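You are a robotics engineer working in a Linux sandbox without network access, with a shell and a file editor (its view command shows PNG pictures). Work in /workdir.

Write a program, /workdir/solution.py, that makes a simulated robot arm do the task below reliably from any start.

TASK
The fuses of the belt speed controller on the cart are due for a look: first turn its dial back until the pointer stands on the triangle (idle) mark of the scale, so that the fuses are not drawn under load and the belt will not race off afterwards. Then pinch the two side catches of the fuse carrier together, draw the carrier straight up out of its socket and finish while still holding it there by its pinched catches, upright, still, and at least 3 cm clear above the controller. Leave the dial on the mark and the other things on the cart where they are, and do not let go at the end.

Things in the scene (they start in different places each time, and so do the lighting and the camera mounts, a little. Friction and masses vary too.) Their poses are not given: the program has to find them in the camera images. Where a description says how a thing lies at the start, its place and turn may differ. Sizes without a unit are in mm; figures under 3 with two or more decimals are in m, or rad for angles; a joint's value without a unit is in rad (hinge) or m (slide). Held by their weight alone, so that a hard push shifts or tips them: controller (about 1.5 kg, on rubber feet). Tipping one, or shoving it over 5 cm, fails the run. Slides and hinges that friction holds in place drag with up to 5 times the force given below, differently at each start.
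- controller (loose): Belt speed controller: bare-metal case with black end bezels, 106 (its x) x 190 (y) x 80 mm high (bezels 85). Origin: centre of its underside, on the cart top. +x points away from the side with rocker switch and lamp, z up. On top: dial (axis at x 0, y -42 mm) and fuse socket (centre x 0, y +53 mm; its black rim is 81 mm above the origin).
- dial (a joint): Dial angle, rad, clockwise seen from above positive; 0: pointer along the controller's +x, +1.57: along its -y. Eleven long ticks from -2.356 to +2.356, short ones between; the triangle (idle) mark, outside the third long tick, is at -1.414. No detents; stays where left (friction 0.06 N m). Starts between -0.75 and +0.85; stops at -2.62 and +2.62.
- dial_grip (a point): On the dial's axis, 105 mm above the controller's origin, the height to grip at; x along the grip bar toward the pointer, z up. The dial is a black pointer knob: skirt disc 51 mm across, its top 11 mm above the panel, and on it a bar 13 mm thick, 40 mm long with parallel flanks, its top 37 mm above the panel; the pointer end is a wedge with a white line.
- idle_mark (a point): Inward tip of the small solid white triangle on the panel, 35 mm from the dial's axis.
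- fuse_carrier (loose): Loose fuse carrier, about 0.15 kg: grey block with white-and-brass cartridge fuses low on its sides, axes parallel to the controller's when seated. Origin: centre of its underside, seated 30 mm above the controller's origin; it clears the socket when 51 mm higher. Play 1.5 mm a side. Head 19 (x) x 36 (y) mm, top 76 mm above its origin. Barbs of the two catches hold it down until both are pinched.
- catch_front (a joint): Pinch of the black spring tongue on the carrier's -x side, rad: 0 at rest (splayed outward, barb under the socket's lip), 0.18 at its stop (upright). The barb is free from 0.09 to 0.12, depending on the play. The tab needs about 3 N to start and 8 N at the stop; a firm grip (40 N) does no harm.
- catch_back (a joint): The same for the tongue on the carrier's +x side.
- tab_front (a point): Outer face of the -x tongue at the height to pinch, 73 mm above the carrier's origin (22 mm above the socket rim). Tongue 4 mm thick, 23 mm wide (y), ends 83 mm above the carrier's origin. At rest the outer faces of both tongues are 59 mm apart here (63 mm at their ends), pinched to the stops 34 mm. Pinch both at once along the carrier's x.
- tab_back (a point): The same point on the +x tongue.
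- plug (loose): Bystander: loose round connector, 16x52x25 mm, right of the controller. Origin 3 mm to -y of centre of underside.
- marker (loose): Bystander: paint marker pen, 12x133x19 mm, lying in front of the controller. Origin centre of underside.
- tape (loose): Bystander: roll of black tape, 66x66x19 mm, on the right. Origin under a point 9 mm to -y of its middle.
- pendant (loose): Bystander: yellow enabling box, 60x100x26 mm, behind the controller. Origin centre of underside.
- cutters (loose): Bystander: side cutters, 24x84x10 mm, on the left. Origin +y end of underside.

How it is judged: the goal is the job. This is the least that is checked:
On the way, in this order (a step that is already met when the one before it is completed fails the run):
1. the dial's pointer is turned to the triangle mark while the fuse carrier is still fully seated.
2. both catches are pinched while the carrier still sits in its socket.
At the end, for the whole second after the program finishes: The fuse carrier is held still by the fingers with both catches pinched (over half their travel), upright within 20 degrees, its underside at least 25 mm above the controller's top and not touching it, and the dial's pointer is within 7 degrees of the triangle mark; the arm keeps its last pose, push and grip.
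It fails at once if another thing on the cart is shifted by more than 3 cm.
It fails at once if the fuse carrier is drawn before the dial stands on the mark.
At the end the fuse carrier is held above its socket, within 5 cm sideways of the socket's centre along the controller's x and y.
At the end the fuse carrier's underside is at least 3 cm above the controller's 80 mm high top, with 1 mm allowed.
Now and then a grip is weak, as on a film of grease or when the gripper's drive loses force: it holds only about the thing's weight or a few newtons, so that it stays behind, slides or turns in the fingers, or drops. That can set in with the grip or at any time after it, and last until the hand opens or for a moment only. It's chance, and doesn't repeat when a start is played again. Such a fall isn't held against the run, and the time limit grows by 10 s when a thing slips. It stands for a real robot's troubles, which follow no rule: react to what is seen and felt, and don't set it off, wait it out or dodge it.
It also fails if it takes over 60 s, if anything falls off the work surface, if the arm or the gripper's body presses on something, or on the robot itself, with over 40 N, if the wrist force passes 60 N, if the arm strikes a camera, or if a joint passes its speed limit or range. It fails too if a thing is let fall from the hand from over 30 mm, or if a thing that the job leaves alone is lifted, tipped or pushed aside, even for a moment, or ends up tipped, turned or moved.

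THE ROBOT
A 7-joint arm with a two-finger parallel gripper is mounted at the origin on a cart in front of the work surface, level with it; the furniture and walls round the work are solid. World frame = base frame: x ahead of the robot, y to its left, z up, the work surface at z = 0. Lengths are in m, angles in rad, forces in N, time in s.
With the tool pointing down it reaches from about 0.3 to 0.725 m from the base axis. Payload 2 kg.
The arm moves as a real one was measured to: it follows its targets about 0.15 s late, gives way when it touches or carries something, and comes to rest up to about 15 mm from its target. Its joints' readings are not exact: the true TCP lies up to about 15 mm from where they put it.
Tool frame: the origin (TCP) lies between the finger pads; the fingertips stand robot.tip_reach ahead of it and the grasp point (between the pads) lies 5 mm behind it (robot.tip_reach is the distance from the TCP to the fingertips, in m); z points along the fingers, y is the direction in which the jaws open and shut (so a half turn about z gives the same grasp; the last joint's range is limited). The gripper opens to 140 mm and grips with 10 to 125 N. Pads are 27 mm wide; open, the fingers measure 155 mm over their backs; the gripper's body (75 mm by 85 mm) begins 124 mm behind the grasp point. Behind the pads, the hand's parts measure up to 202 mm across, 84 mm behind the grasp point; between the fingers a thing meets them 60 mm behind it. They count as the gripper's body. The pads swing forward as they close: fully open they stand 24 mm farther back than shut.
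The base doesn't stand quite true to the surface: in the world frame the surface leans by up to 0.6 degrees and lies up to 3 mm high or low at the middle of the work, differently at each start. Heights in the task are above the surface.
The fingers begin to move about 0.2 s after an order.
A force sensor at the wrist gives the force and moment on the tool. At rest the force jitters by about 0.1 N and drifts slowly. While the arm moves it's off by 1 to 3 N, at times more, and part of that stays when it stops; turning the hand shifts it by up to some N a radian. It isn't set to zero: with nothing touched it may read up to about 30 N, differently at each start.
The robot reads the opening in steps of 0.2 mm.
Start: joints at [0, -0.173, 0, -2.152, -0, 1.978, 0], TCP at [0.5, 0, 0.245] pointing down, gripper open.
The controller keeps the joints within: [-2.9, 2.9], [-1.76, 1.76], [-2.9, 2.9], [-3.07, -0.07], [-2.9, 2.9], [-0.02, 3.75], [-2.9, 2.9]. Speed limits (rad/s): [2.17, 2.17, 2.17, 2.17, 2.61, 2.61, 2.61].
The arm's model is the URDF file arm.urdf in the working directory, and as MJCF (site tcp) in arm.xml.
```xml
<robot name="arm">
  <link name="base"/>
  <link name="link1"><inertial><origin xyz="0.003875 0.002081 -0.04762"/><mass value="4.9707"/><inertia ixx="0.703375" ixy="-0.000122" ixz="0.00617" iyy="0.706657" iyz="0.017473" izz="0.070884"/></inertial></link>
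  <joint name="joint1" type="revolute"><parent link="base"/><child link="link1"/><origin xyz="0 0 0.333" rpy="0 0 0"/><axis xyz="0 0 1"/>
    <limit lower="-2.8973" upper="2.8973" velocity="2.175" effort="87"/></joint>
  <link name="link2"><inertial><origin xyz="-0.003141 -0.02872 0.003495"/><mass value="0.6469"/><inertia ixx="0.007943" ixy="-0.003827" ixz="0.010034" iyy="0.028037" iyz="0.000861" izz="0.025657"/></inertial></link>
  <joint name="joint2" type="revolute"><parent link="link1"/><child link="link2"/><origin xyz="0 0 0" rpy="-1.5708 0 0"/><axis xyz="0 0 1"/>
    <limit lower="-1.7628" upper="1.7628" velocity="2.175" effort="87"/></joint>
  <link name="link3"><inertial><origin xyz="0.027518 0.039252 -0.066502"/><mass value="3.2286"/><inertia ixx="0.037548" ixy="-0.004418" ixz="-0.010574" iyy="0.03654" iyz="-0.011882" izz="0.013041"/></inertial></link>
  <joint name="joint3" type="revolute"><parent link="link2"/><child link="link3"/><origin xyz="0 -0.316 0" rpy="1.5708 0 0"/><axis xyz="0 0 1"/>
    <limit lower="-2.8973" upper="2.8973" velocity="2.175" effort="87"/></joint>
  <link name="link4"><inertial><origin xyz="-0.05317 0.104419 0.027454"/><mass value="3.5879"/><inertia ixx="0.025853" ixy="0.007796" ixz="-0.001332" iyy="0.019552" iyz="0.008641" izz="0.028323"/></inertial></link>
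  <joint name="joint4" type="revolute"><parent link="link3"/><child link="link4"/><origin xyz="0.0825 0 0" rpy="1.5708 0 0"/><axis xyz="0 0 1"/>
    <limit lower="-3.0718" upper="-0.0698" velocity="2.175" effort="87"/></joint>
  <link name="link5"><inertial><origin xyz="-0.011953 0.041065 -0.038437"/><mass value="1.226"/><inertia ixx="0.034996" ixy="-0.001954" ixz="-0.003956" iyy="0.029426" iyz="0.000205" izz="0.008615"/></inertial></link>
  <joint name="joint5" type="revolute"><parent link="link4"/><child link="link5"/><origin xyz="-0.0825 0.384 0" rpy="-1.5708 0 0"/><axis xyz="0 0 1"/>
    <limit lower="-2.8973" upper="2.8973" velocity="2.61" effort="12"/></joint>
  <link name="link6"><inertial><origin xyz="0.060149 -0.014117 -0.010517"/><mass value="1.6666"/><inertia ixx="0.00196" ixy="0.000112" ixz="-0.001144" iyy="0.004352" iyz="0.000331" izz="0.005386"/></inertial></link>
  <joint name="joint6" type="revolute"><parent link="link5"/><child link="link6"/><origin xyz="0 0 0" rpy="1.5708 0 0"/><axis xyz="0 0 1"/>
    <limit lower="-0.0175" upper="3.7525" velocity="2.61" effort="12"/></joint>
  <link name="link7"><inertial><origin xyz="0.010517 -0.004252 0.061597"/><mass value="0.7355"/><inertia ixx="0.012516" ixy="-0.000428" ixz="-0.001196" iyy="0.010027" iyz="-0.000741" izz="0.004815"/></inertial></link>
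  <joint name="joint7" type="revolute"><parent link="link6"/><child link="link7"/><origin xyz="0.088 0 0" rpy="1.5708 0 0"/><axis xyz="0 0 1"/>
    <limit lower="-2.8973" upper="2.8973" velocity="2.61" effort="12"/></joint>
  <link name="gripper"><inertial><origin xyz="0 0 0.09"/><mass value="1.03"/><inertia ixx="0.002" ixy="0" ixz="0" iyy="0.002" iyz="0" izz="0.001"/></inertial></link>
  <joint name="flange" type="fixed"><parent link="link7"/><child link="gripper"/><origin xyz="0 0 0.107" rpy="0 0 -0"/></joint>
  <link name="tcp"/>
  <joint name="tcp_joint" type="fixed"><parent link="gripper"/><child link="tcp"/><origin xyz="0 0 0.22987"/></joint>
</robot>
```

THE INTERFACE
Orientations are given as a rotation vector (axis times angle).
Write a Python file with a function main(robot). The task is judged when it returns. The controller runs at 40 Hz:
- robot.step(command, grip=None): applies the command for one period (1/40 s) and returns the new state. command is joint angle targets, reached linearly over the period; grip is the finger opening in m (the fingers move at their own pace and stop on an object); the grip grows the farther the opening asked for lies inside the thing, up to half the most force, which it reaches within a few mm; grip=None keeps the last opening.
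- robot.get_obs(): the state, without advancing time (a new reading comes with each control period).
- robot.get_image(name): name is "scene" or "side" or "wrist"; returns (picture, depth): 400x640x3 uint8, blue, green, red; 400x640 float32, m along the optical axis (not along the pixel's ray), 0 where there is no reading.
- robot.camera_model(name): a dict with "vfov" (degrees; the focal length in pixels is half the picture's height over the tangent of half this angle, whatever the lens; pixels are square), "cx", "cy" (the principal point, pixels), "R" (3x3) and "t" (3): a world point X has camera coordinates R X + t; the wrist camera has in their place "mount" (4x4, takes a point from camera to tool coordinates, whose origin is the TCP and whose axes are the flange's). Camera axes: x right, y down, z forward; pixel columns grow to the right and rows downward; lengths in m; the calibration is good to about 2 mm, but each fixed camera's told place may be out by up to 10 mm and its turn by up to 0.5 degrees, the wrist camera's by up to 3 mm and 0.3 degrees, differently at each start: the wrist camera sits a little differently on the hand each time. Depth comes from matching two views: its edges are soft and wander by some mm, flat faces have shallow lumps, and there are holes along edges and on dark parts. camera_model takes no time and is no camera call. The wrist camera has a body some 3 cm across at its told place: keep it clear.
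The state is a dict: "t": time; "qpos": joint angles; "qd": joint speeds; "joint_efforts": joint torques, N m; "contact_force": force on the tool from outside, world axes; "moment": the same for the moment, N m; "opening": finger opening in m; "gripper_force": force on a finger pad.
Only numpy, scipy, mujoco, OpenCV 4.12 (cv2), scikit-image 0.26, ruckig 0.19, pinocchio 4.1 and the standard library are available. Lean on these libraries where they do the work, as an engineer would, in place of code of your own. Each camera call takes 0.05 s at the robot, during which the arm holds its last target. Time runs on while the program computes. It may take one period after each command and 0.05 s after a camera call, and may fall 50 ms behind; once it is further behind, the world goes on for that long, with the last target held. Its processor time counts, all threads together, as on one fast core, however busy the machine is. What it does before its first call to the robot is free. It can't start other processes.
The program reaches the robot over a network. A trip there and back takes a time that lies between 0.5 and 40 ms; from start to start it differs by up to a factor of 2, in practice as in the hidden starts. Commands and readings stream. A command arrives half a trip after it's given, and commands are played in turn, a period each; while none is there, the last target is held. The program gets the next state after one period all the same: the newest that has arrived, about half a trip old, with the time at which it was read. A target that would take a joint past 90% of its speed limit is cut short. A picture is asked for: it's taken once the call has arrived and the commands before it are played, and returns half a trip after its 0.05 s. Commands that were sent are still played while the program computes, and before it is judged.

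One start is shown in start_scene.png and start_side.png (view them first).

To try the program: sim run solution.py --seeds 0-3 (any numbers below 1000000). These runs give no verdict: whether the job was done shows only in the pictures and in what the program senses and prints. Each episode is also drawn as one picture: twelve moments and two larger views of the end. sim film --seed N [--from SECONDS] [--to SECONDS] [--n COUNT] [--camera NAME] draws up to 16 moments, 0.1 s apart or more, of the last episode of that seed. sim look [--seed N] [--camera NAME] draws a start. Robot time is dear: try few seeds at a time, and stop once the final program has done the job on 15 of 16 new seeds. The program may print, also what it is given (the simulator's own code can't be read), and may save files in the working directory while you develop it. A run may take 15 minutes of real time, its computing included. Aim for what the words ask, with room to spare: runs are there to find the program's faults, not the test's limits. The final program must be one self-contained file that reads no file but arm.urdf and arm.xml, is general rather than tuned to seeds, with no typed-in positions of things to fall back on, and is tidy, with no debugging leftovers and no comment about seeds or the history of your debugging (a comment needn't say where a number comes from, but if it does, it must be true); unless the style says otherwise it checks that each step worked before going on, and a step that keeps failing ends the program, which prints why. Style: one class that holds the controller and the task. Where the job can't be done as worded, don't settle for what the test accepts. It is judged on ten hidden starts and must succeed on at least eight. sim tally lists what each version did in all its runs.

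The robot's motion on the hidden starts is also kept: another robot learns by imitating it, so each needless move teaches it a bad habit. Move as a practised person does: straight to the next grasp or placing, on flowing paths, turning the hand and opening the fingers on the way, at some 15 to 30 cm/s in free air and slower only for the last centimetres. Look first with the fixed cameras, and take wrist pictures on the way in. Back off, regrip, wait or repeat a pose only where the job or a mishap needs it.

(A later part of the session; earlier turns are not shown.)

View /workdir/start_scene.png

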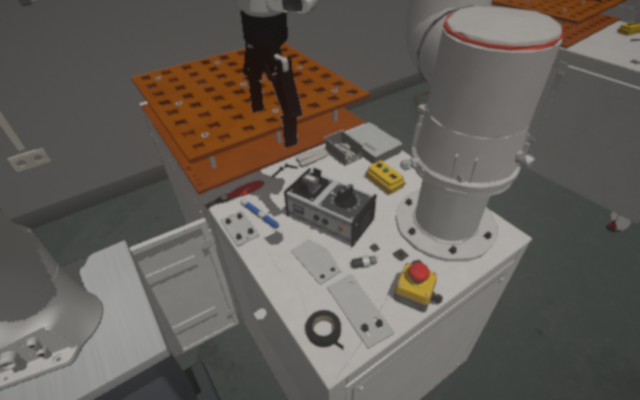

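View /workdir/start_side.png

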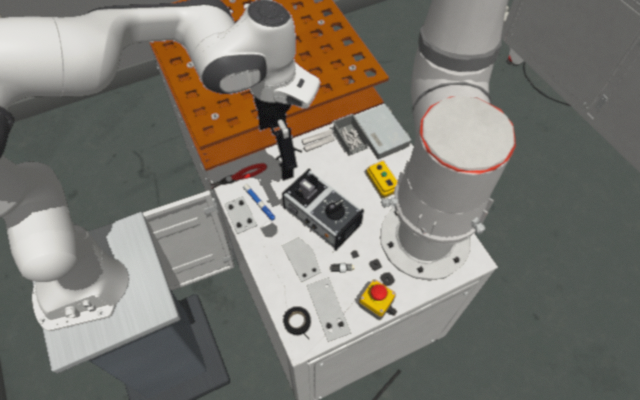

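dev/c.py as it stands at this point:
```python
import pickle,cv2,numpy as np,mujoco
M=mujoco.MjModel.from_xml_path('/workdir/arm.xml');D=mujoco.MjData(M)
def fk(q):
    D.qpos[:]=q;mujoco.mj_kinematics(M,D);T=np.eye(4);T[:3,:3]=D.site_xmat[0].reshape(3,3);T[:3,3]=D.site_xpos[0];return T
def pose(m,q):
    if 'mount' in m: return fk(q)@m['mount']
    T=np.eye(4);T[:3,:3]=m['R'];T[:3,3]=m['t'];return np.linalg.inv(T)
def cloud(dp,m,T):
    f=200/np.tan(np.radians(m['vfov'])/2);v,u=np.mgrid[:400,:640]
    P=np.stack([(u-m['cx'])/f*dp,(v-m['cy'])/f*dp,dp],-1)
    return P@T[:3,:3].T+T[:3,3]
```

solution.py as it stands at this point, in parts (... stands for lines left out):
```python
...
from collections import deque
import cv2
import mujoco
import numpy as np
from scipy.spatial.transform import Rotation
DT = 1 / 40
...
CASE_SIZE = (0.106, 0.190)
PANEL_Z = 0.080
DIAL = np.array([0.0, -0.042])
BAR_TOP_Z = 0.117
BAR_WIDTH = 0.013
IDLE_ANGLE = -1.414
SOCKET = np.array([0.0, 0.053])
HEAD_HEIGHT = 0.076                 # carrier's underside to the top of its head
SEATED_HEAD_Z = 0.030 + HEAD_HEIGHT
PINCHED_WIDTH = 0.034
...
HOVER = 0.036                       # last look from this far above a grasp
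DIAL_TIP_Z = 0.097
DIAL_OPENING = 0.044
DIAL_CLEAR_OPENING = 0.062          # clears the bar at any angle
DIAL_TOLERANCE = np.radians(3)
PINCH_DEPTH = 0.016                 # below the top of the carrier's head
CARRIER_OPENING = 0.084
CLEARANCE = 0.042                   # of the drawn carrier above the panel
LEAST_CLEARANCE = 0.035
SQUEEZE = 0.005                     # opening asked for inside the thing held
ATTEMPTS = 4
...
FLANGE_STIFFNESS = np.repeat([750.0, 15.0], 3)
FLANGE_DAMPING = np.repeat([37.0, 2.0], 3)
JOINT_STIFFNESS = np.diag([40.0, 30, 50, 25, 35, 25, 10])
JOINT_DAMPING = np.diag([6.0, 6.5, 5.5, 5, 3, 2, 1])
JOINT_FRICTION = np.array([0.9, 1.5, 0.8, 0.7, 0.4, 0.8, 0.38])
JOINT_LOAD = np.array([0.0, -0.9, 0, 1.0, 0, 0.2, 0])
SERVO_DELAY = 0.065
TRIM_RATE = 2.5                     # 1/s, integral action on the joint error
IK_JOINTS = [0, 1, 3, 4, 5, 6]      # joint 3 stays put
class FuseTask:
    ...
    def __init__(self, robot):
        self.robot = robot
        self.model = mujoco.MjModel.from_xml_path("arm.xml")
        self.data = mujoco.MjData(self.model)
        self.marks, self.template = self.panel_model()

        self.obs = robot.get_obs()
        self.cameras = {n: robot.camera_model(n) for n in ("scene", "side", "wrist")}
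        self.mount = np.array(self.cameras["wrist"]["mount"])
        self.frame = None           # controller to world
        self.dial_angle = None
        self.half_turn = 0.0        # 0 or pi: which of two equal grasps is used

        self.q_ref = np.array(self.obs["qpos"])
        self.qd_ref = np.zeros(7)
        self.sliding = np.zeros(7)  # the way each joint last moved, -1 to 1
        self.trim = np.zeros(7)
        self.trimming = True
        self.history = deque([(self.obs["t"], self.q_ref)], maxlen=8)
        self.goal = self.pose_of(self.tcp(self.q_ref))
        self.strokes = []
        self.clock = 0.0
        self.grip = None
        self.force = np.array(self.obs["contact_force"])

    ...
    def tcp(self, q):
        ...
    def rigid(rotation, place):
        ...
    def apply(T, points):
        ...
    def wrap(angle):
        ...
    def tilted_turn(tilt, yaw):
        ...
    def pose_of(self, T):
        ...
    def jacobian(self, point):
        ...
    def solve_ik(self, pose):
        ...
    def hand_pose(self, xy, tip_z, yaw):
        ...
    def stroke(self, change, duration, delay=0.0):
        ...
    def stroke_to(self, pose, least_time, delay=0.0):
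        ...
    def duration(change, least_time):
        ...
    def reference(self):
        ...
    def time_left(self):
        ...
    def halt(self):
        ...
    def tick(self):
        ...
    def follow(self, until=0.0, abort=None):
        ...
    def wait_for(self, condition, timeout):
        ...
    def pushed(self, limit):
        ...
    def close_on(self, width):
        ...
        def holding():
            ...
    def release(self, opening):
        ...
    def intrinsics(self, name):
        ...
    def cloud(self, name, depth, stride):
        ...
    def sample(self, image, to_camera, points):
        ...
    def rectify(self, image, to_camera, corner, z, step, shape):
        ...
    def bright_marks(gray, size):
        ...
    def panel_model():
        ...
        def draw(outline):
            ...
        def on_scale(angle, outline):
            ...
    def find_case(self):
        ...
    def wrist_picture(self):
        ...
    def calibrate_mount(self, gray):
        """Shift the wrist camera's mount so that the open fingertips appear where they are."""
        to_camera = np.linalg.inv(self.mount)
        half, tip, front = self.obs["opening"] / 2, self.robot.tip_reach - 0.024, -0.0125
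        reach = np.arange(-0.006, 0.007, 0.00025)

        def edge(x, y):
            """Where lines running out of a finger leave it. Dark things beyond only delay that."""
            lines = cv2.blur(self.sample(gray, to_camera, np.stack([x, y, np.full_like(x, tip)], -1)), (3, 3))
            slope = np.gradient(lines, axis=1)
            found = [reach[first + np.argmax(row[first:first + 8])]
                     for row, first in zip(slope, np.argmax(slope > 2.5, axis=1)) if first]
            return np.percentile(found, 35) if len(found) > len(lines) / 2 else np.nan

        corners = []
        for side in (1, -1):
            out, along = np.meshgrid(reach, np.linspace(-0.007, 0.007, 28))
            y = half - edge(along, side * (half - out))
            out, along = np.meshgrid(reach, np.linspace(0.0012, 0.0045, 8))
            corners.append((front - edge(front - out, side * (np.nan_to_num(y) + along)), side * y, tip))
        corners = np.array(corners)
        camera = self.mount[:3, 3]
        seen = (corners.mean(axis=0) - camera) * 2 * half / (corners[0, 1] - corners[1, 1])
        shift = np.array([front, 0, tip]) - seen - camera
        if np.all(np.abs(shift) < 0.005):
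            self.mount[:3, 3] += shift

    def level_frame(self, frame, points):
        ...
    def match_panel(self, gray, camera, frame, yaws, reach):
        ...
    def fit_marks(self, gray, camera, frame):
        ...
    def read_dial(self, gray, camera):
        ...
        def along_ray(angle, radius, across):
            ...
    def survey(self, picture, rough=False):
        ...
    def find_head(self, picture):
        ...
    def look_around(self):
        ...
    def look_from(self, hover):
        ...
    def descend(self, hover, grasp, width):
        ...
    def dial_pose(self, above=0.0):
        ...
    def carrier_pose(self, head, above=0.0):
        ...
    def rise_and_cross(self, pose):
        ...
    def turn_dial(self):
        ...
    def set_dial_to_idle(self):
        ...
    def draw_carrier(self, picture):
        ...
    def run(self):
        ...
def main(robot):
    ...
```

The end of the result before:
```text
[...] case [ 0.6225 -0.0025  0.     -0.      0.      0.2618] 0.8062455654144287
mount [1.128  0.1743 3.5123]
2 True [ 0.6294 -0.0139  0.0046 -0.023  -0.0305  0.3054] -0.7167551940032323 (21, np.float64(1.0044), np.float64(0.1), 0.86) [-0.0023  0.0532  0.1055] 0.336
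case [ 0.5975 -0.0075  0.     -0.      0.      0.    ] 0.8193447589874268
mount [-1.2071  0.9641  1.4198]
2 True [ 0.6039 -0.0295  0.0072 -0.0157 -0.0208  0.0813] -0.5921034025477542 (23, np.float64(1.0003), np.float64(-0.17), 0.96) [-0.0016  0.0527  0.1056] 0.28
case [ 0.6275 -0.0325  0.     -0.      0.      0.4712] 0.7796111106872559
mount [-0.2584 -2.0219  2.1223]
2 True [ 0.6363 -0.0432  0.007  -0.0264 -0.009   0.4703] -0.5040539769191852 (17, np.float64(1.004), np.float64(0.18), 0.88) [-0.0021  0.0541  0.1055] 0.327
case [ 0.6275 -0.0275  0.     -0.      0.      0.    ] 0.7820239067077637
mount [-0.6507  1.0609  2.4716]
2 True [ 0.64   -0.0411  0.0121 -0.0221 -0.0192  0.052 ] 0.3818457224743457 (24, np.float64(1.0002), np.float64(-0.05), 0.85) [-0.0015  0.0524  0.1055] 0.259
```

```bash
cd /workdir; python - <<'E'
s=open('solution.py').read()
s=s.replace('''        half, tip, front = self.obs["opening"] / 2, self.robot.tip_reach - 0.024, -0.0125
''','''        blur = 0.0008               # by which the picture shrinks a dark outline
        half, tip, front = self.obs["opening"] / 2 + blur, self.robot.tip_reach - 0.024, blur - 0.0135
''')
s=s.replace('''        self.robot = robot
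''','''        cv2.setNumThreads(1)
        self.robot = robot
''')
open('solution.py','w').write(s)
E
cat > dev/tail.py <<'E'

class Rec:
    def __init__(s,r): s.r=r;s.tip_reach=r.tip_reach;s.log=[];s.pics=[];s.task=None
    def get_obs(s): return s.r.get_obs()
    def camera_model(s,n): return s.r.camera_model(n)
    def get_image(s,n):
        o=s.r.get_obs();x=s.r.get_image(n);s.pics.append((n,x,s.r.camera_model(n),o,s.r.get_obs(),s.task.sliding.copy()));return x
    def step(s,q,g=None):
        o=s.r.step(q,g);t=s.task;s.log.append((t.q_ref,q,o,g,t.trim.copy(),t.frame));return o
def main(robot):
    import pickle
    np.set_printoptions(precision=4,suppress=True,linewidth=200)
    r=Rec(robot);t=r.task=FuseTask(r);sv=t.survey
    def survey(*a,**k):
        t.dbg=();ok=sv(*a,**k);print('  survey',round(t.obs['t'],2),ok,t.pose_of(t.frame),t.dial_angle,[float(v) for v in t.dbg]);return ok
    t.survey=survey
    t.run()
    tag='%03d'%int(abs(r.pics[0][3]['contact_force'][0])*1e5%1000)
    print('tag',tag,'mount',(t.mount-t.cameras['wrist']['mount'])[:3,3]*1000)
    if 'extra' in globals(): extra(t)
    pickle.dump((r.log,r.pics),open(f'/workdir/data/r{tag}.pk','wb'))
E
cat > dev/run.sh <<'E'
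cd /workdir; cat solution.py dev/tail.py $2 > dev/rec.py; sim run dev/rec.py --seeds $1
E
sh dev/run.sh 0-1
```

```text
seed 0: ran (15.64 s, 0.34 s of it while the program computed)
  peaks (forces smoothed over 0.04 s; joint_speed as a share of its limit): {'wrist_N': 5.82, 'joint_speed': 0.37}
  printed:
      survey 0.42 True [ 0.6391 -0.0411  0.0143 -0.0222 -0.0183  0.0519] 0.3812442964301881 [22.0, 1.0013, -0.09, 0.83]
      survey 1.69 True [ 0.6328 -0.0459  0.0102 -0.0257 -0.0142  0.0537] 0.3559092310912583 [15.0, 1.0011, 0.07, 0.92]
    the grip on the dial did not hold
      survey 5.11 True [ 0.6327 -0.0463  0.01   -0.0254 -0.016   0.0515] 0.3595961410968616 [22.0, 0.9991, 0.04, 0.77]
    the grip on the dial did not hold
      survey 8.52 True [ 0.6326 -0.0467  0.01   -0.0256 -0.0148  0.0501] 0.3891573705769613 [23.0, 0.9994, 0.18, 0.76]
    the grip on the dial did not hold
      survey 11.93 True [ 0.6326 -0.047   0.0101 -0.026  -0.0155  0.0481] 0.4025446352072766 [22.0, 0.9994, -0.01, 0.91]
    the grip on the dial did not hold
    stopped: the dial could not be set to the idle mark
    tag 669 mount [-1.5215  1.1159  0.3528]
seed 1: ran (15.77 s, 0.39 s of it while the program computed)
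  peaks (forces smoothed over 0.04 s; joint_speed as a share of its limit): {'wrist_N': 9.04, 'joint_speed': 0.62}
  printed:
      survey 0.48 True [ 0.6355 -0.0433  0.0095 -0.0257 -0.0104  0.4705] -0.5058266187253233 [17.0, 1.0036, 0.15, 0.89]
      survey 1.82 True [ 0.6289 -0.0483  0.0059 -0.0285 -0.009   0.4744] -0.5156992150899811 [18.0, 1.0044, -0.1, 0.69]
    the grip on the dial did not hold
      survey 5.23 True [ 0.6284 -0.0478  0.0058 -0.0298 -0.0067  0.4726] -0.534764598481711 [18.0, 1.0057, -0.23, 0.72]
    the grip on the dial did not hold
      survey 8.64 True [ 0.6288 -0.0476  0.0058 -0.0291 -0.008   0.4756] -0.5217087504190394 [20.0, 1.006, -0.22, 0.66]
    the grip on the dial did not hold
      survey 12.06 True [ 0.629  -0.0479  0.0058 -0.0305 -0.0072  0.4769] -0.5213384317060367 [18.0, 1.0056, -0.3, 0.68]
    the grip on the dial did not hold
    stopped: the dial could not be set to the idle mark
    tag 750 mount [-1.228  -1.8711 -0.3541]
seed 0 drawn, picture: /workdir/pics/film_8_0.png
seed 1 drawn, picture: /workdir/pics/film_8_1.png
2 run
```

```bash
cd /workdir; cat > dev/show.py <<'E'
from c import *
import sys
np.set_printoptions(precision=1,suppress=True,linewidth=220,floatmode='fixed')
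log,pics=pickle.load(open(f'data/r{sys.argv[1]}.pk','rb'))
t0,t1,st=float(sys.argv[2]),float(sys.argv[3]),int(sys.argv[4])
ts=np.array([l[2]['t'] for l in log]);R=np.array([l[0] for l in log]);f0=log[0][2]['contact_force']
for qr,q,o,g,trim,F in log[::st]:
    if t0<=o['t']<=t1:
        qd=np.array([np.interp(o['t']-.065,ts,R[:,j]) for j in range(7)]);T=fk(o['qpos']);Tr=fk(qd);L=np.linalg.inv(F)@T
        print('%.2f'%o['t'],L[:3,3]*1000,'%.3f'%np.arctan2(L[1,0],L[0,0]),'err',(T[:3,3]-Tr[:3,3])*1000,cv2.Rodrigues(T[:3,:3]@Tr[:3,:3].T)[0].ravel()*1000,'trim',(trim*1000).astype(int),g,'%.1f %.1f'%(o['opening']*1000,o['gripper_force']),o['contact_force']-f0)
E
python dev/show.py 750 0 5.3 2
```

```text
0.58 [-102.7   94.0  237.2] -0.470 err [-0.0  0.0  0.0] [-0.0 -0.0 -0.1] trim [0 0 0 0 0 0 0] 0.044 139.9 0.0 [0.0 0.0 0.0]
0.63 [-102.7   94.0  237.2] -0.470 err [-0.0  0.0  0.0] [ 0.0 -0.0 -0.1] trim [0 0 0 0 0 0 0] 0.044 139.9 0.0 [-0.0  0.0 -0.0]
0.68 [-102.7   94.0  237.1] -0.470 err [-0.2  0.1  0.1] [ 0.0  0.1 -1.0] trim [0 0 0 0 0 0 0] 0.044 139.9 0.0 [ 0.0  0.1 -0.0]
0.73 [-102.7   94.0  236.9] -0.470 err [-0.9  0.4  0.2] [ 0.1  0.6 -4.8] trim [0 0 0 0 0 0 0] 0.044 139.9 0.0 [-0.1  0.1  0.2]
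0.78 [-102.7   94.0  236.1] -0.463 err [-2.5  1.2  0.3] [ 0.4  2.2 -8.7] trim [ 0  0  0  0  0  0 -1] 0.044 137.6 0.0 [-0.8  0.4 -0.3]
0.83 [-101.5   92.8  234.7] -0.451 err [-3.6  2.0  0.5] [  0.8   2.7 -13.1] trim [ 0  1  0  1  0  0 -2] 0.044 126.0 0.0 [-1.6  0.7  0.2]
0.88 [-98.9  90.1 232.7] -0.430 err [-4.0  2.7  0.8] [  1.5   1.5 -17.7] trim [ 0  2  0  2  0  1 -3] 0.044 113.6 0.0 [-1.4  0.8  0.3]
0.93 [-95.2  85.8 230.0] -0.401 err [-4.0  3.1  1.2] [  2.4  -0.2 -22.0] trim [-1  3  0  3  0  1 -4] 0.044 101.0 0.0 [-1.7  0.8 -0.1]
0.98 [-90.5  79.9 226.5] -0.363 err [-3.7  3.2  1.5] [  3.5  -1.8 -25.7] trim [-2  4  0  4  0  1 -6] 0.044 88.5 0.0 [-0.1  0.4  0.4]
1.03 [-85.0  72.7 222.0] -0.316 err [-3.3  3.1  1.6] [  4.8  -3.2 -28.5] trim [-2  6  0  5 -1  1 -7] 0.044 75.9 0.0 [-1.5 -0.1  1.9]
1.08 [-78.7  64.4 216.8] -0.261 err [-2.8  2.9  1.6] [  5.8  -4.1 -30.2] trim [-2  7  0  7 -2  1 -8] 0.044 63.5 0.0 [-1.8  1.1  1.2]
1.13 [-71.8  55.1 210.7] -0.199 err [-2.3  2.5  1.3] [  6.3  -4.7 -30.6] trim [-3  8  0  8 -2  0 -9] 0.044 51.1 0.0 [-1.6  1.2 -0.4]
1.18 [-64.5  45.2 204.1] -0.132 err [-1.7  2.0  0.9] [  6.4  -4.9 -29.9] trim [ -3   9   0   9  -3   0 -11] 0.044 44.4 0.0 [-1.5  0.4 -0.7]
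1.23 [-56.9  34.8 197.2] -0.060 err [-1.1  1.5  0.4] [  6.2  -4.8 -27.9] trim [ -3  11   0  10  -4   0 -12] 0.044 44.0 0.0 [0.1 1.5 0.4]
1.28 [-49.2  24.3 190.0] 0.013 err [-0.5  1.1 -0.2] [  5.9  -4.5 -24.7] trim [ -3  12   0  11  -5  -1 -13] 0.044 44.0 0.0 [1.4 1.8 0.7]
1.33 [-41.4  14.0 182.9] 0.088 err [ 0.0  0.7 -0.8] [  5.5  -4.0 -20.6] trim [ -2  12   0  12  -6  -1 -14] 0.044 44.0 0.0 [2.4 1.2 1.0]
1.38 [-33.9   3.9 176.0] 0.161 err [ 0.6  0.4 -1.4] [  5.0  -3.2 -15.6] trim [ -2  12   0  13  -7  -2 -16] 0.044 44.0 0.0 [2.8 2.1 0.8]
1.43 [-26.8  -5.5 169.6] 0.231 err [ 1.1  0.1 -1.9] [  4.4  -2.4 -10.0] trim [ -2  12   0  13  -7  -3 -17] 0.044 44.0 0.0 [ 4.5  3.0 -2.2]
1.48 [-20.3 -14.2 163.7] 0.296 err [ 1.6 -0.2 -2.2] [ 3.9 -1.5 -3.8] trim [ -2  12   0  14  -8  -4 -17] 0.044 44.0 0.0 [2.4 2.3 0.3]
1.53 [-14.3 -22.0 158.6] 0.355 err [ 2.2 -0.4 -2.5] [ 3.4 -0.9  2.5] trim [ -2  11   0  13  -9  -4 -17] 0.044 44.0 0.0 [ 1.1  2.3 -0.1]
1.58 [ -9.0 -28.9 154.3] 0.407 err [ 3.0 -0.7 -2.6] [ 2.9 -1.2  8.8] trim [ -1  10   0  12  -9  -5 -16] 0.044 44.0 0.0 [ 1.4  3.0 -1.8]
1.63 [ -4.4 -34.7 150.9] 0.449 err [ 3.9 -0.9 -2.6] [ 2.4 -2.0 14.5] trim [ -1   9   0  11  -9  -5 -15] 0.044 44.0 0.0 [ 1.2  2.7 -1.5]
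1.68 [ -0.8 -39.2 148.4] 0.483 err [ 4.7 -1.1 -2.4] [ 1.9 -3.1 19.3] trim [ -1   7   0  10 -10  -6 -14] 0.044 44.0 0.0 [ 1.6  2.0 -0.4]
1.73 [  1.9 -42.4 146.7] 0.507 err [ 5.3 -1.2 -2.2] [ 1.4 -4.2 23.1] trim [  0   6   0   9 -10  -6 -12] 0.044 44.0 0.0 [ 1.8  2.3 -0.9]
1.85 [ 12.0 -44.3 149.2] 0.527 err [ 5.9 -1.2 -1.5] [ 0.5 -5.9 28.0] trim [  0   5   0   8 -11  -7 -11] 0.044 44.0 0.0 [1.6 2.5 0.3]
1.90 [ 12.2 -44.5 149.5] 0.529 err [ 6.0 -1.2 -1.1] [ 0.2 -6.1 29.0] trim [  0   4   0   6 -11  -8 -10] 0.044 44.0 0.0 [1.5 2.5 0.3]
1.95 [ 12.2 -44.6 149.7] 0.530 err [ 6.0 -1.1 -0.6] [ 0.1 -6.3 27.9] trim [  0   2   0   5 -11  -8  -9] 0.044 44.0 0.0 [1.6 2.5 0.4]
2.00 [ 12.0 -44.5 149.5] 0.530 err [ 6.2 -0.7  0.1] [ 0.4 -5.9 26.5] trim [  0   1   0   4 -11  -8  -7] 0.044 44.0 0.0 [1.2 2.6 0.9]
2.05 [ 10.8 -44.0 148.2] 0.529 err [ 5.9 -0.2  0.7] [ 1.1 -3.5 24.2] trim [  0   0   0   3 -11  -8  -6] 0.044 44.0 0.0 [1.5 2.9 1.4]
2.10 [  8.2 -43.3 145.4] 0.529 err [4.4 0.2 0.7] [ 1.7  1.8 20.8] trim [  0   0   0   1 -12  -8  -5] 0.044 44.0 0.0 [1.3 2.9 0.6]
2.15 [  5.2 -42.7 141.6] 0.528 err [2.7 0.2 0.5] [ 1.9  6.5 17.2] trim [  0  -2   0   0 -12  -7  -4] 0.044 44.0 0.0 [1.2 3.7 0.2]
2.20 [  2.6 -42.6 137.1] 0.527 err [ 1.4 -0.1  0.2] [ 1.6  9.0 14.0] trim [  0  -3   0   0 -12  -5  -2] 0.044 44.0 0.0 [ 1.8  3.1 -0.8]
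2.25 [  0.5 -42.5 132.6] 0.527 err [ 0.3 -0.5  0.1] [ 1.1  9.6 11.8] trim [  0  -4   0  -1 -12  -4  -1] 0.044 44.0 0.0 [ 2.0  2.6 -0.6]
2.30 [ -0.9 -42.4 128.4] 0.527 err [-0.6 -0.8  0.2] [ 0.6  9.0 10.8] trim [  0  -5   0  -3 -12  -3   0] 0.044 44.0 0.0 [ 1.5  2.5 -0.2]
2.35 [ -1.5 -42.2 124.8] 0.527 err [-1.2 -0.8  0.8] [ 0.5  7.5 10.7] trim [  0  -6   0  -4 -12  -2   0] 0.044 44.0 0.0 [0.9 2.5 0.1]
2.40 [ -1.6 -41.9 121.7] 0.527 err [-1.4 -0.6  1.5] [ 0.4  5.7 11.0] trim [  0  -6   0  -5 -12   0   2] 0.044 44.0 0.0 [1.2 2.2 0.6]
2.45 [ -1.6 -41.8 119.0] 0.527 err [-1.5 -0.4  2.1] [ 0.4  3.9 11.2] trim [  0  -6   0  -5 -12   0   3] 0.044 44.0 0.0 [0.9 1.8 0.1]
2.50 [ -1.6 -41.6 116.6] 0.527 err [-1.6 -0.3  2.3] [ 0.3  2.6 11.4] trim [  0  -5   0  -5 -12   1   4] 0.008 44.0 0.0 [ 1.3  2.9 -0.1]
2.55 [ -1.6 -41.5 114.7] 0.527 err [-1.6 -0.2  2.2] [ 0.3  1.5 11.5] trim [  0  -5   0  -5 -12   2   5] 0.008 44.0 0.0 [ 0.9  2.5 -0.6]
2.60 [ -1.5 -41.4 113.4] 0.527 err [-1.6 -0.1  1.9] [ 0.3  0.6 11.7] trim [  0  -4   0  -5 -12   2   7] 0.008 44.0 0.0 [ 0.8  2.8 -0.2]
2.65 [ -1.5 -41.4 112.6] 0.527 err [-1.6 -0.1  1.6] [ 0.2 -0.0 11.7] trim [  0  -3   0  -4 -12   2   8] 0.008 44.0 0.0 [ 1.1  2.6 -0.0]
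2.70 [ -1.4 -41.5 112.4] 0.527 err [-1.5 -0.1  1.4] [ 0.2 -0.6 11.8] trim [  0  -2   0  -3 -12   2   9] 0.008 41.7 0.0 [1.0 2.4 0.1]
2.75 [ -1.2 -41.5 112.4] 0.527 err [-1.3 -0.1  1.4] [ 0.2 -1.0 11.8] trim [  0  -2   0  -2 -13   2  10] 0.008 29.9 0.0 [1.1 2.4 0.2]
2.80 [ -1.1 -41.6 112.3] 0.527 err [-1.2 -0.1  1.3] [ 0.1 -1.3 11.8] trim [  0  -1   0  -2 -13   2  12] 0.008 17.5 0.0 [1.0 2.4 0.3]
2.85 [ -1.1 -41.5 112.6] 0.527 err [-1.2 -0.0  1.6] [ 0.2 -1.6 11.1] trim [  1   0   0  -1 -13   2  13] 0.008 10.2 52.1 [-3.9  3.8  2.4]
2.90 [ -1.1 -41.5 112.5] 0.526 err [-1.3 -0.0  1.5] [ 0.2 -1.5 10.3] trim [  1   0   0  -1 -13   2  13] 0.008 10.1 54.9 [-4.0  3.9  6.2]
2.95 [ -1.1 -41.5 112.5] 0.526 err [-1.3 -0.0  1.5] [ 0.2 -1.5 10.0] trim [  1   0   0  -1 -13   2  13] 0.008 10.1 55.0 [-4.1  3.8  7.1]
3.00 [ -1.1 -41.5 112.5] 0.526 err [-1.3 -0.0  1.5] [ 0.2 -1.5  9.9] trim [  1   0   0  -1 -13   2  13] 0.008 10.1 55.0 [-4.1  3.7  7.2]
3.05 [ -1.1 -41.5 112.5] 0.526 err [-1.3 -0.0  1.5] [ 0.2 -1.5  9.9] trim [  1   0   0  -1 -13   2  13] 0.008 10.1 55.0 [-4.0  3.7  7.0]
3.10 [ -1.1 -41.5 112.5] 0.526 err [-1.3 -0.0  1.5] [ 0.2 -1.5  9.9] trim [  1   0   0  -1 -13   2  13] 0.008 10.1 55.0 [-4.0  3.8  7.0]
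3.15 [ -1.1 -41.5 112.5] 0.526 err [-1.3 -0.0  1.5] [ 0.2 -1.5  9.9] trim [  1   0   0  -1 -13   2  13] 0.008 10.1 55.0 [-3.9  3.8  7.0]
3.20 [ -1.1 -41.5 112.5] 0.526 err [-1.3 -0.0  1.5] [ 0.2 -1.5  9.9] trim [  1   0   0  -1 -13   2  13] 0.008 10.1 55.0 [-3.9  3.9  7.0]
3.25 [ -1.1 -41.5 112.5] 0.526 err [-1.3 -0.0  1.5] [ 0.2 -1.5  9.8] trim [  1   0   0  -1 -13   2  13] 0.008 10.1 55.0 [-3.8  3.8  6.9]
3.30 [ -1.1 -41.5 112.5] 0.526 err [-1.3 -0.0  1.5] [ 0.2 -1.5  9.8] trim [  1   0   0  -1 -13   2  13] 0.008 10.1 55.0 [-4.1  3.7  7.0]
3.35 [ -1.1 -41.5 112.5] 0.526 err [-1.3 -0.0  1.5] [ 0.2 -1.5  9.8] trim [  1   0   0  -1 -13   2  13] 0.008 10.1 55.0 [-3.9  3.6  7.1]
3.40 [ -1.1 -41.5 112.5] 0.526 err [-1.3 -0.0  1.5] [ 0.2 -1.5  9.8] trim [  1   0   0  -1 -13   2  13] 0.008 10.1 55.0 [-3.9  3.8  7.1]
3.45 [ -1.1 -41.5 112.5] 0.526 err [-1.3 -0.0  1.5] [ 0.2 -1.5  9.8] trim [  1   0   0  -1 -13   2  13] 0.008 10.1 55.0 [-4.0  3.9  7.0]
3.50 [ -1.1 -41.5 112.5] 0.526 err [-1.3 -0.0  1.5] [ 0.2 -1.5  9.9] trim [  1   0   0  -1 -13   2  13] 0.008 10.1 55.0 [-3.9  3.9  6.9]
3.55 [ -1.1 -41.5 112.5] 0.526 err [-1.3 -0.0  1.5] [ 0.2 -1.5  9.9] trim [  1   0   0  -1 -13   2  13] 0.008 10.1 55.0 [-3.8  3.9  7.0]
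3.60 [ -1.1 -41.5 112.5] 0.526 err [-1.3 -0.0  1.5] [ 0.2 -1.5  9.9] trim [  1   0   0  -1 -13   2  13] 0.008 10.1 55.0 [-3.9  3.8  6.9]
3.65 [ -1.1 -41.5 112.5] 0.526 err [-1.3 -0.0  1.5] [ 0.2 -1.5  9.9] trim [  1   0   0  -1 -13   2  13] 0.008 10.1 55.0 [-3.9  3.8  6.9]
3.70 [ -1.1 -41.5 112.5] 0.526 err [-1.3 -0.0  1.5] [ 0.2 -1.5  9.9] trim [  1   0   0  -1 -13   2  13] 0.008 10.1 55.0 [-3.9  3.8  7.0]
3.75 [ -1.1 -41.5 112.5] 0.526 err [-1.3 -0.0  1.5] [ 0.2 -1.5  9.9] trim [  1   0   0  -1 -13   2  13] 0.008 10.1 55.0 [-3.8  3.8  6.9]
3.80 [ -1.1 -41.5 112.5] 0.526 err [-1.3 -0.0  1.5] [ 0.2 -1.5  9.8] trim [  1   0   0  -1 -13   2  13] 0.008 10.1 55.0 [-3.8  3.8  7.0]
3.85 [ -1.1 -41.5 112.5] 0.526 err [-1.3 -0.0  1.5] [ 0.2 -1.5  9.8] trim [  1   0   0  -1 -13   2  13] 0.008 10.1 55.0 [-3.9  3.9  7.0]
3.90 [ -1.1 -41.5 112.5] 0.526 err [-1.3 -0.0  1.5] [ 0.2 -1.5  9.9] trim [  1   0   0  -1 -13   2  13] 0.008 10.1 55.0 [-4.0  3.9  7.0]
3.95 [ -1.1 -41.5 112.5] 0.526 err [-1.3 -0.0  1.5] [ 0.2 -1.5  9.9] trim [  1   0   0  -1 -13   2  13] 0.008 10.1 55.0 [-3.9  3.8  7.0]
4.00 [ -1.1 -41.5 112.5] 0.526 err [-1.3 -0.0  1.5] [ 0.2 -1.5  9.8] trim [  1   0   0  -1 -13   2  13] 0.062 10.1 55.0 [-3.9  3.9  7.0]
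4.05 [ -1.1 -41.5 112.5] 0.525 err [-1.3 -0.0  1.5] [ 0.2 -1.5  9.8] trim [  1   0   0  -1 -13   2  13] 0.062 10.1 55.0 [-4.0  3.9  6.9]
4.10 [ -1.1 -41.5 112.5] 0.526 err [-1.3 -0.0  1.5] [ 0.2 -1.5  9.8] trim [  1   0   0  -1 -13   2  13] 0.062 10.1 55.0 [-4.0  3.8  6.9]
4.15 [ -1.1 -41.5 112.5] 0.525 err [-1.3 -0.0  1.5] [ 0.2 -1.5  9.8] trim [  1   0   0  -1 -13   2  13] 0.062 10.1 55.0 [-3.9  3.8  7.0]
4.20 [ -1.2 -41.4 112.5] 0.526 err [-1.3  0.0  1.4] [ 0.2 -1.4  9.8] trim [  1   0   0  -1 -13   2  13] 0.062 12.4 14.5 [-2.0  3.6 -0.3]
4.25 [ -1.3 -41.4 111.6] 0.526 err [-1.4 -0.0  0.6] [ 0.2 -0.9  9.9] trim [  1   0   0  -1 -13   2  13] 0.062 24.0 0.0 [ 1.0  2.2 -0.1]
4.30 [ -1.2 -41.4 111.0] 0.526 err [-1.3 -0.0 -0.1] [ 0.2 -0.9  9.9] trim [  1   0   0   0 -13   1  14] 0.062 36.6 0.0 [1.2 2.7 0.0]
4.35 [ -1.1 -41.4 110.6] 0.526 err [-1.3 -0.0 -0.8] [ 0.3 -0.8  9.9] trim [  1   0   0   0 -13   1  15] 0.062 49.1 0.0 [ 0.9  2.4 -0.1]
4.40 [ -0.9 -41.6 110.8] 0.526 err [-1.0 -0.1 -1.9] [ 0.2 -1.2  9.9] trim [  1   1   0   1 -13   0  17] 0.062 60.6 0.0 [ 0.4  2.8 -0.0]
4.45 [ -0.2 -42.1 112.2] 0.526 err [-0.1 -0.3 -3.3] [-0.0 -2.8  9.9] trim [  1   1   0   2 -13   0  18] 0.062 62.0 0.0 [ 0.9  2.3 -0.9]
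4.50 [  0.4 -42.7 115.3] 0.525 err [ 0.7 -0.6 -4.2] [-0.2 -3.3  9.7] trim [  1   1   0   3 -13  -1  19] 0.062 62.0 0.0 [ 1.2  2.9 -0.7]
4.55 [  0.8 -43.3 120.3] 0.525 err [ 1.4 -0.9 -4.2] [-0.4 -3.5  9.4] trim [  1   0   0   4 -13  -3  20] 0.062 62.0 0.0 [ 2.5  2.4 -0.2]
4.60 [  1.1 -43.8 126.9] 0.525 err [ 1.9 -1.2 -3.2] [-0.7 -3.8  9.0] trim [  1   0   0   4 -13  -4  22] 0.062 62.0 0.0 [2.2 1.9 0.5]
4.65 [  1.3 -44.3 134.1] 0.524 err [ 2.2 -1.5 -1.4] [-1.0 -4.2  8.6] trim [  2   0   0   5 -13  -5  23] 0.062 62.0 0.0 [2.4 1.5 0.7]
4.70 [  1.2 -44.5 141.1] 0.524 err [ 2.2 -1.6  0.9] [-1.3 -4.3  8.1] trim [  2  -1   0   4 -13  -6  24] 0.062 62.0 0.0 [2.1 1.2 0.2]
4.75 [  0.9 -44.3 146.8] 0.523 err [ 1.9 -1.6  3.0] [-1.4 -4.0  7.5] trim [  2  -1   0   4 -13  -6  25] 0.062 62.0 0.0 [1.6 2.4 1.9]
4.80 [  0.6 -43.9 150.6] 0.523 err [ 1.4 -1.3  4.7] [-1.5 -3.2  6.9] trim [  2  -1   0   3 -12  -5  26] 0.062 62.0 0.0 [1.1 2.3 2.1]
4.85 [  0.3 -43.3 152.2] 0.522 err [ 0.8 -0.9  5.4] [-1.4 -2.0  6.3] trim [  2   0   0   2 -12  -5  27] 0.062 62.0 0.0 [1.4 2.5 1.8]
4.90 [  0.0 -42.8 152.1] 0.521 err [ 0.3 -0.5  5.1] [-1.2 -0.6  5.7] trim [  3   0   0   1 -12  -3  28] 0.062 62.0 0.0 [1.2 2.4 0.2]
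4.95 [ -0.4 -42.2 151.6] 0.521 err [-0.3 -0.2  4.6] [-1.0  1.1  4.9] trim [  3   0   0   0 -12  -2  29] 0.062 62.0 0.0 [ 0.8  2.1 -0.2]
5.00 [ -0.6 -41.8 151.2] 0.520 err [-0.7  0.0  4.2] [-0.9  1.9  4.2] trim [  3   0   0   0 -12  -1  29] 0.062 62.0 0.0 [0.9 2.1 0.2]
5.05 [ -0.8 -41.6 151.0] 0.519 err [-0.9  0.1  3.9] [-0.9  2.4  3.4] trim [  2   1   0   0 -12   0  30] 0.062 62.0 0.0 [0.9 2.4 0.1]
5.10 [ -1.0 -41.5 150.7] 0.519 err [-1.1  0.1  3.7] [-0.8  2.9  2.7] trim [  2   2   0  -1 -12   1  30] 0.062 62.0 0.0 [1.1 2.5 0.1]
5.15 [ -1.2 -41.3 150.5] 0.518 err [-1.4  0.1  3.4] [-0.7  3.4  2.1] trim [  2   2   0  -1 -11   2  30] 0.062 62.0 0.0 [1.2 2.4 0.4]
5.26 [ -1.9 -41.7 149.8] 0.519 err [-2.1  0.2  2.7] [-0.5  5.0  1.0] trim [  2   3   0  -2 -11   3  30] 0.062 62.0 0.0 [ 1.0  2.8 -0.2]
```

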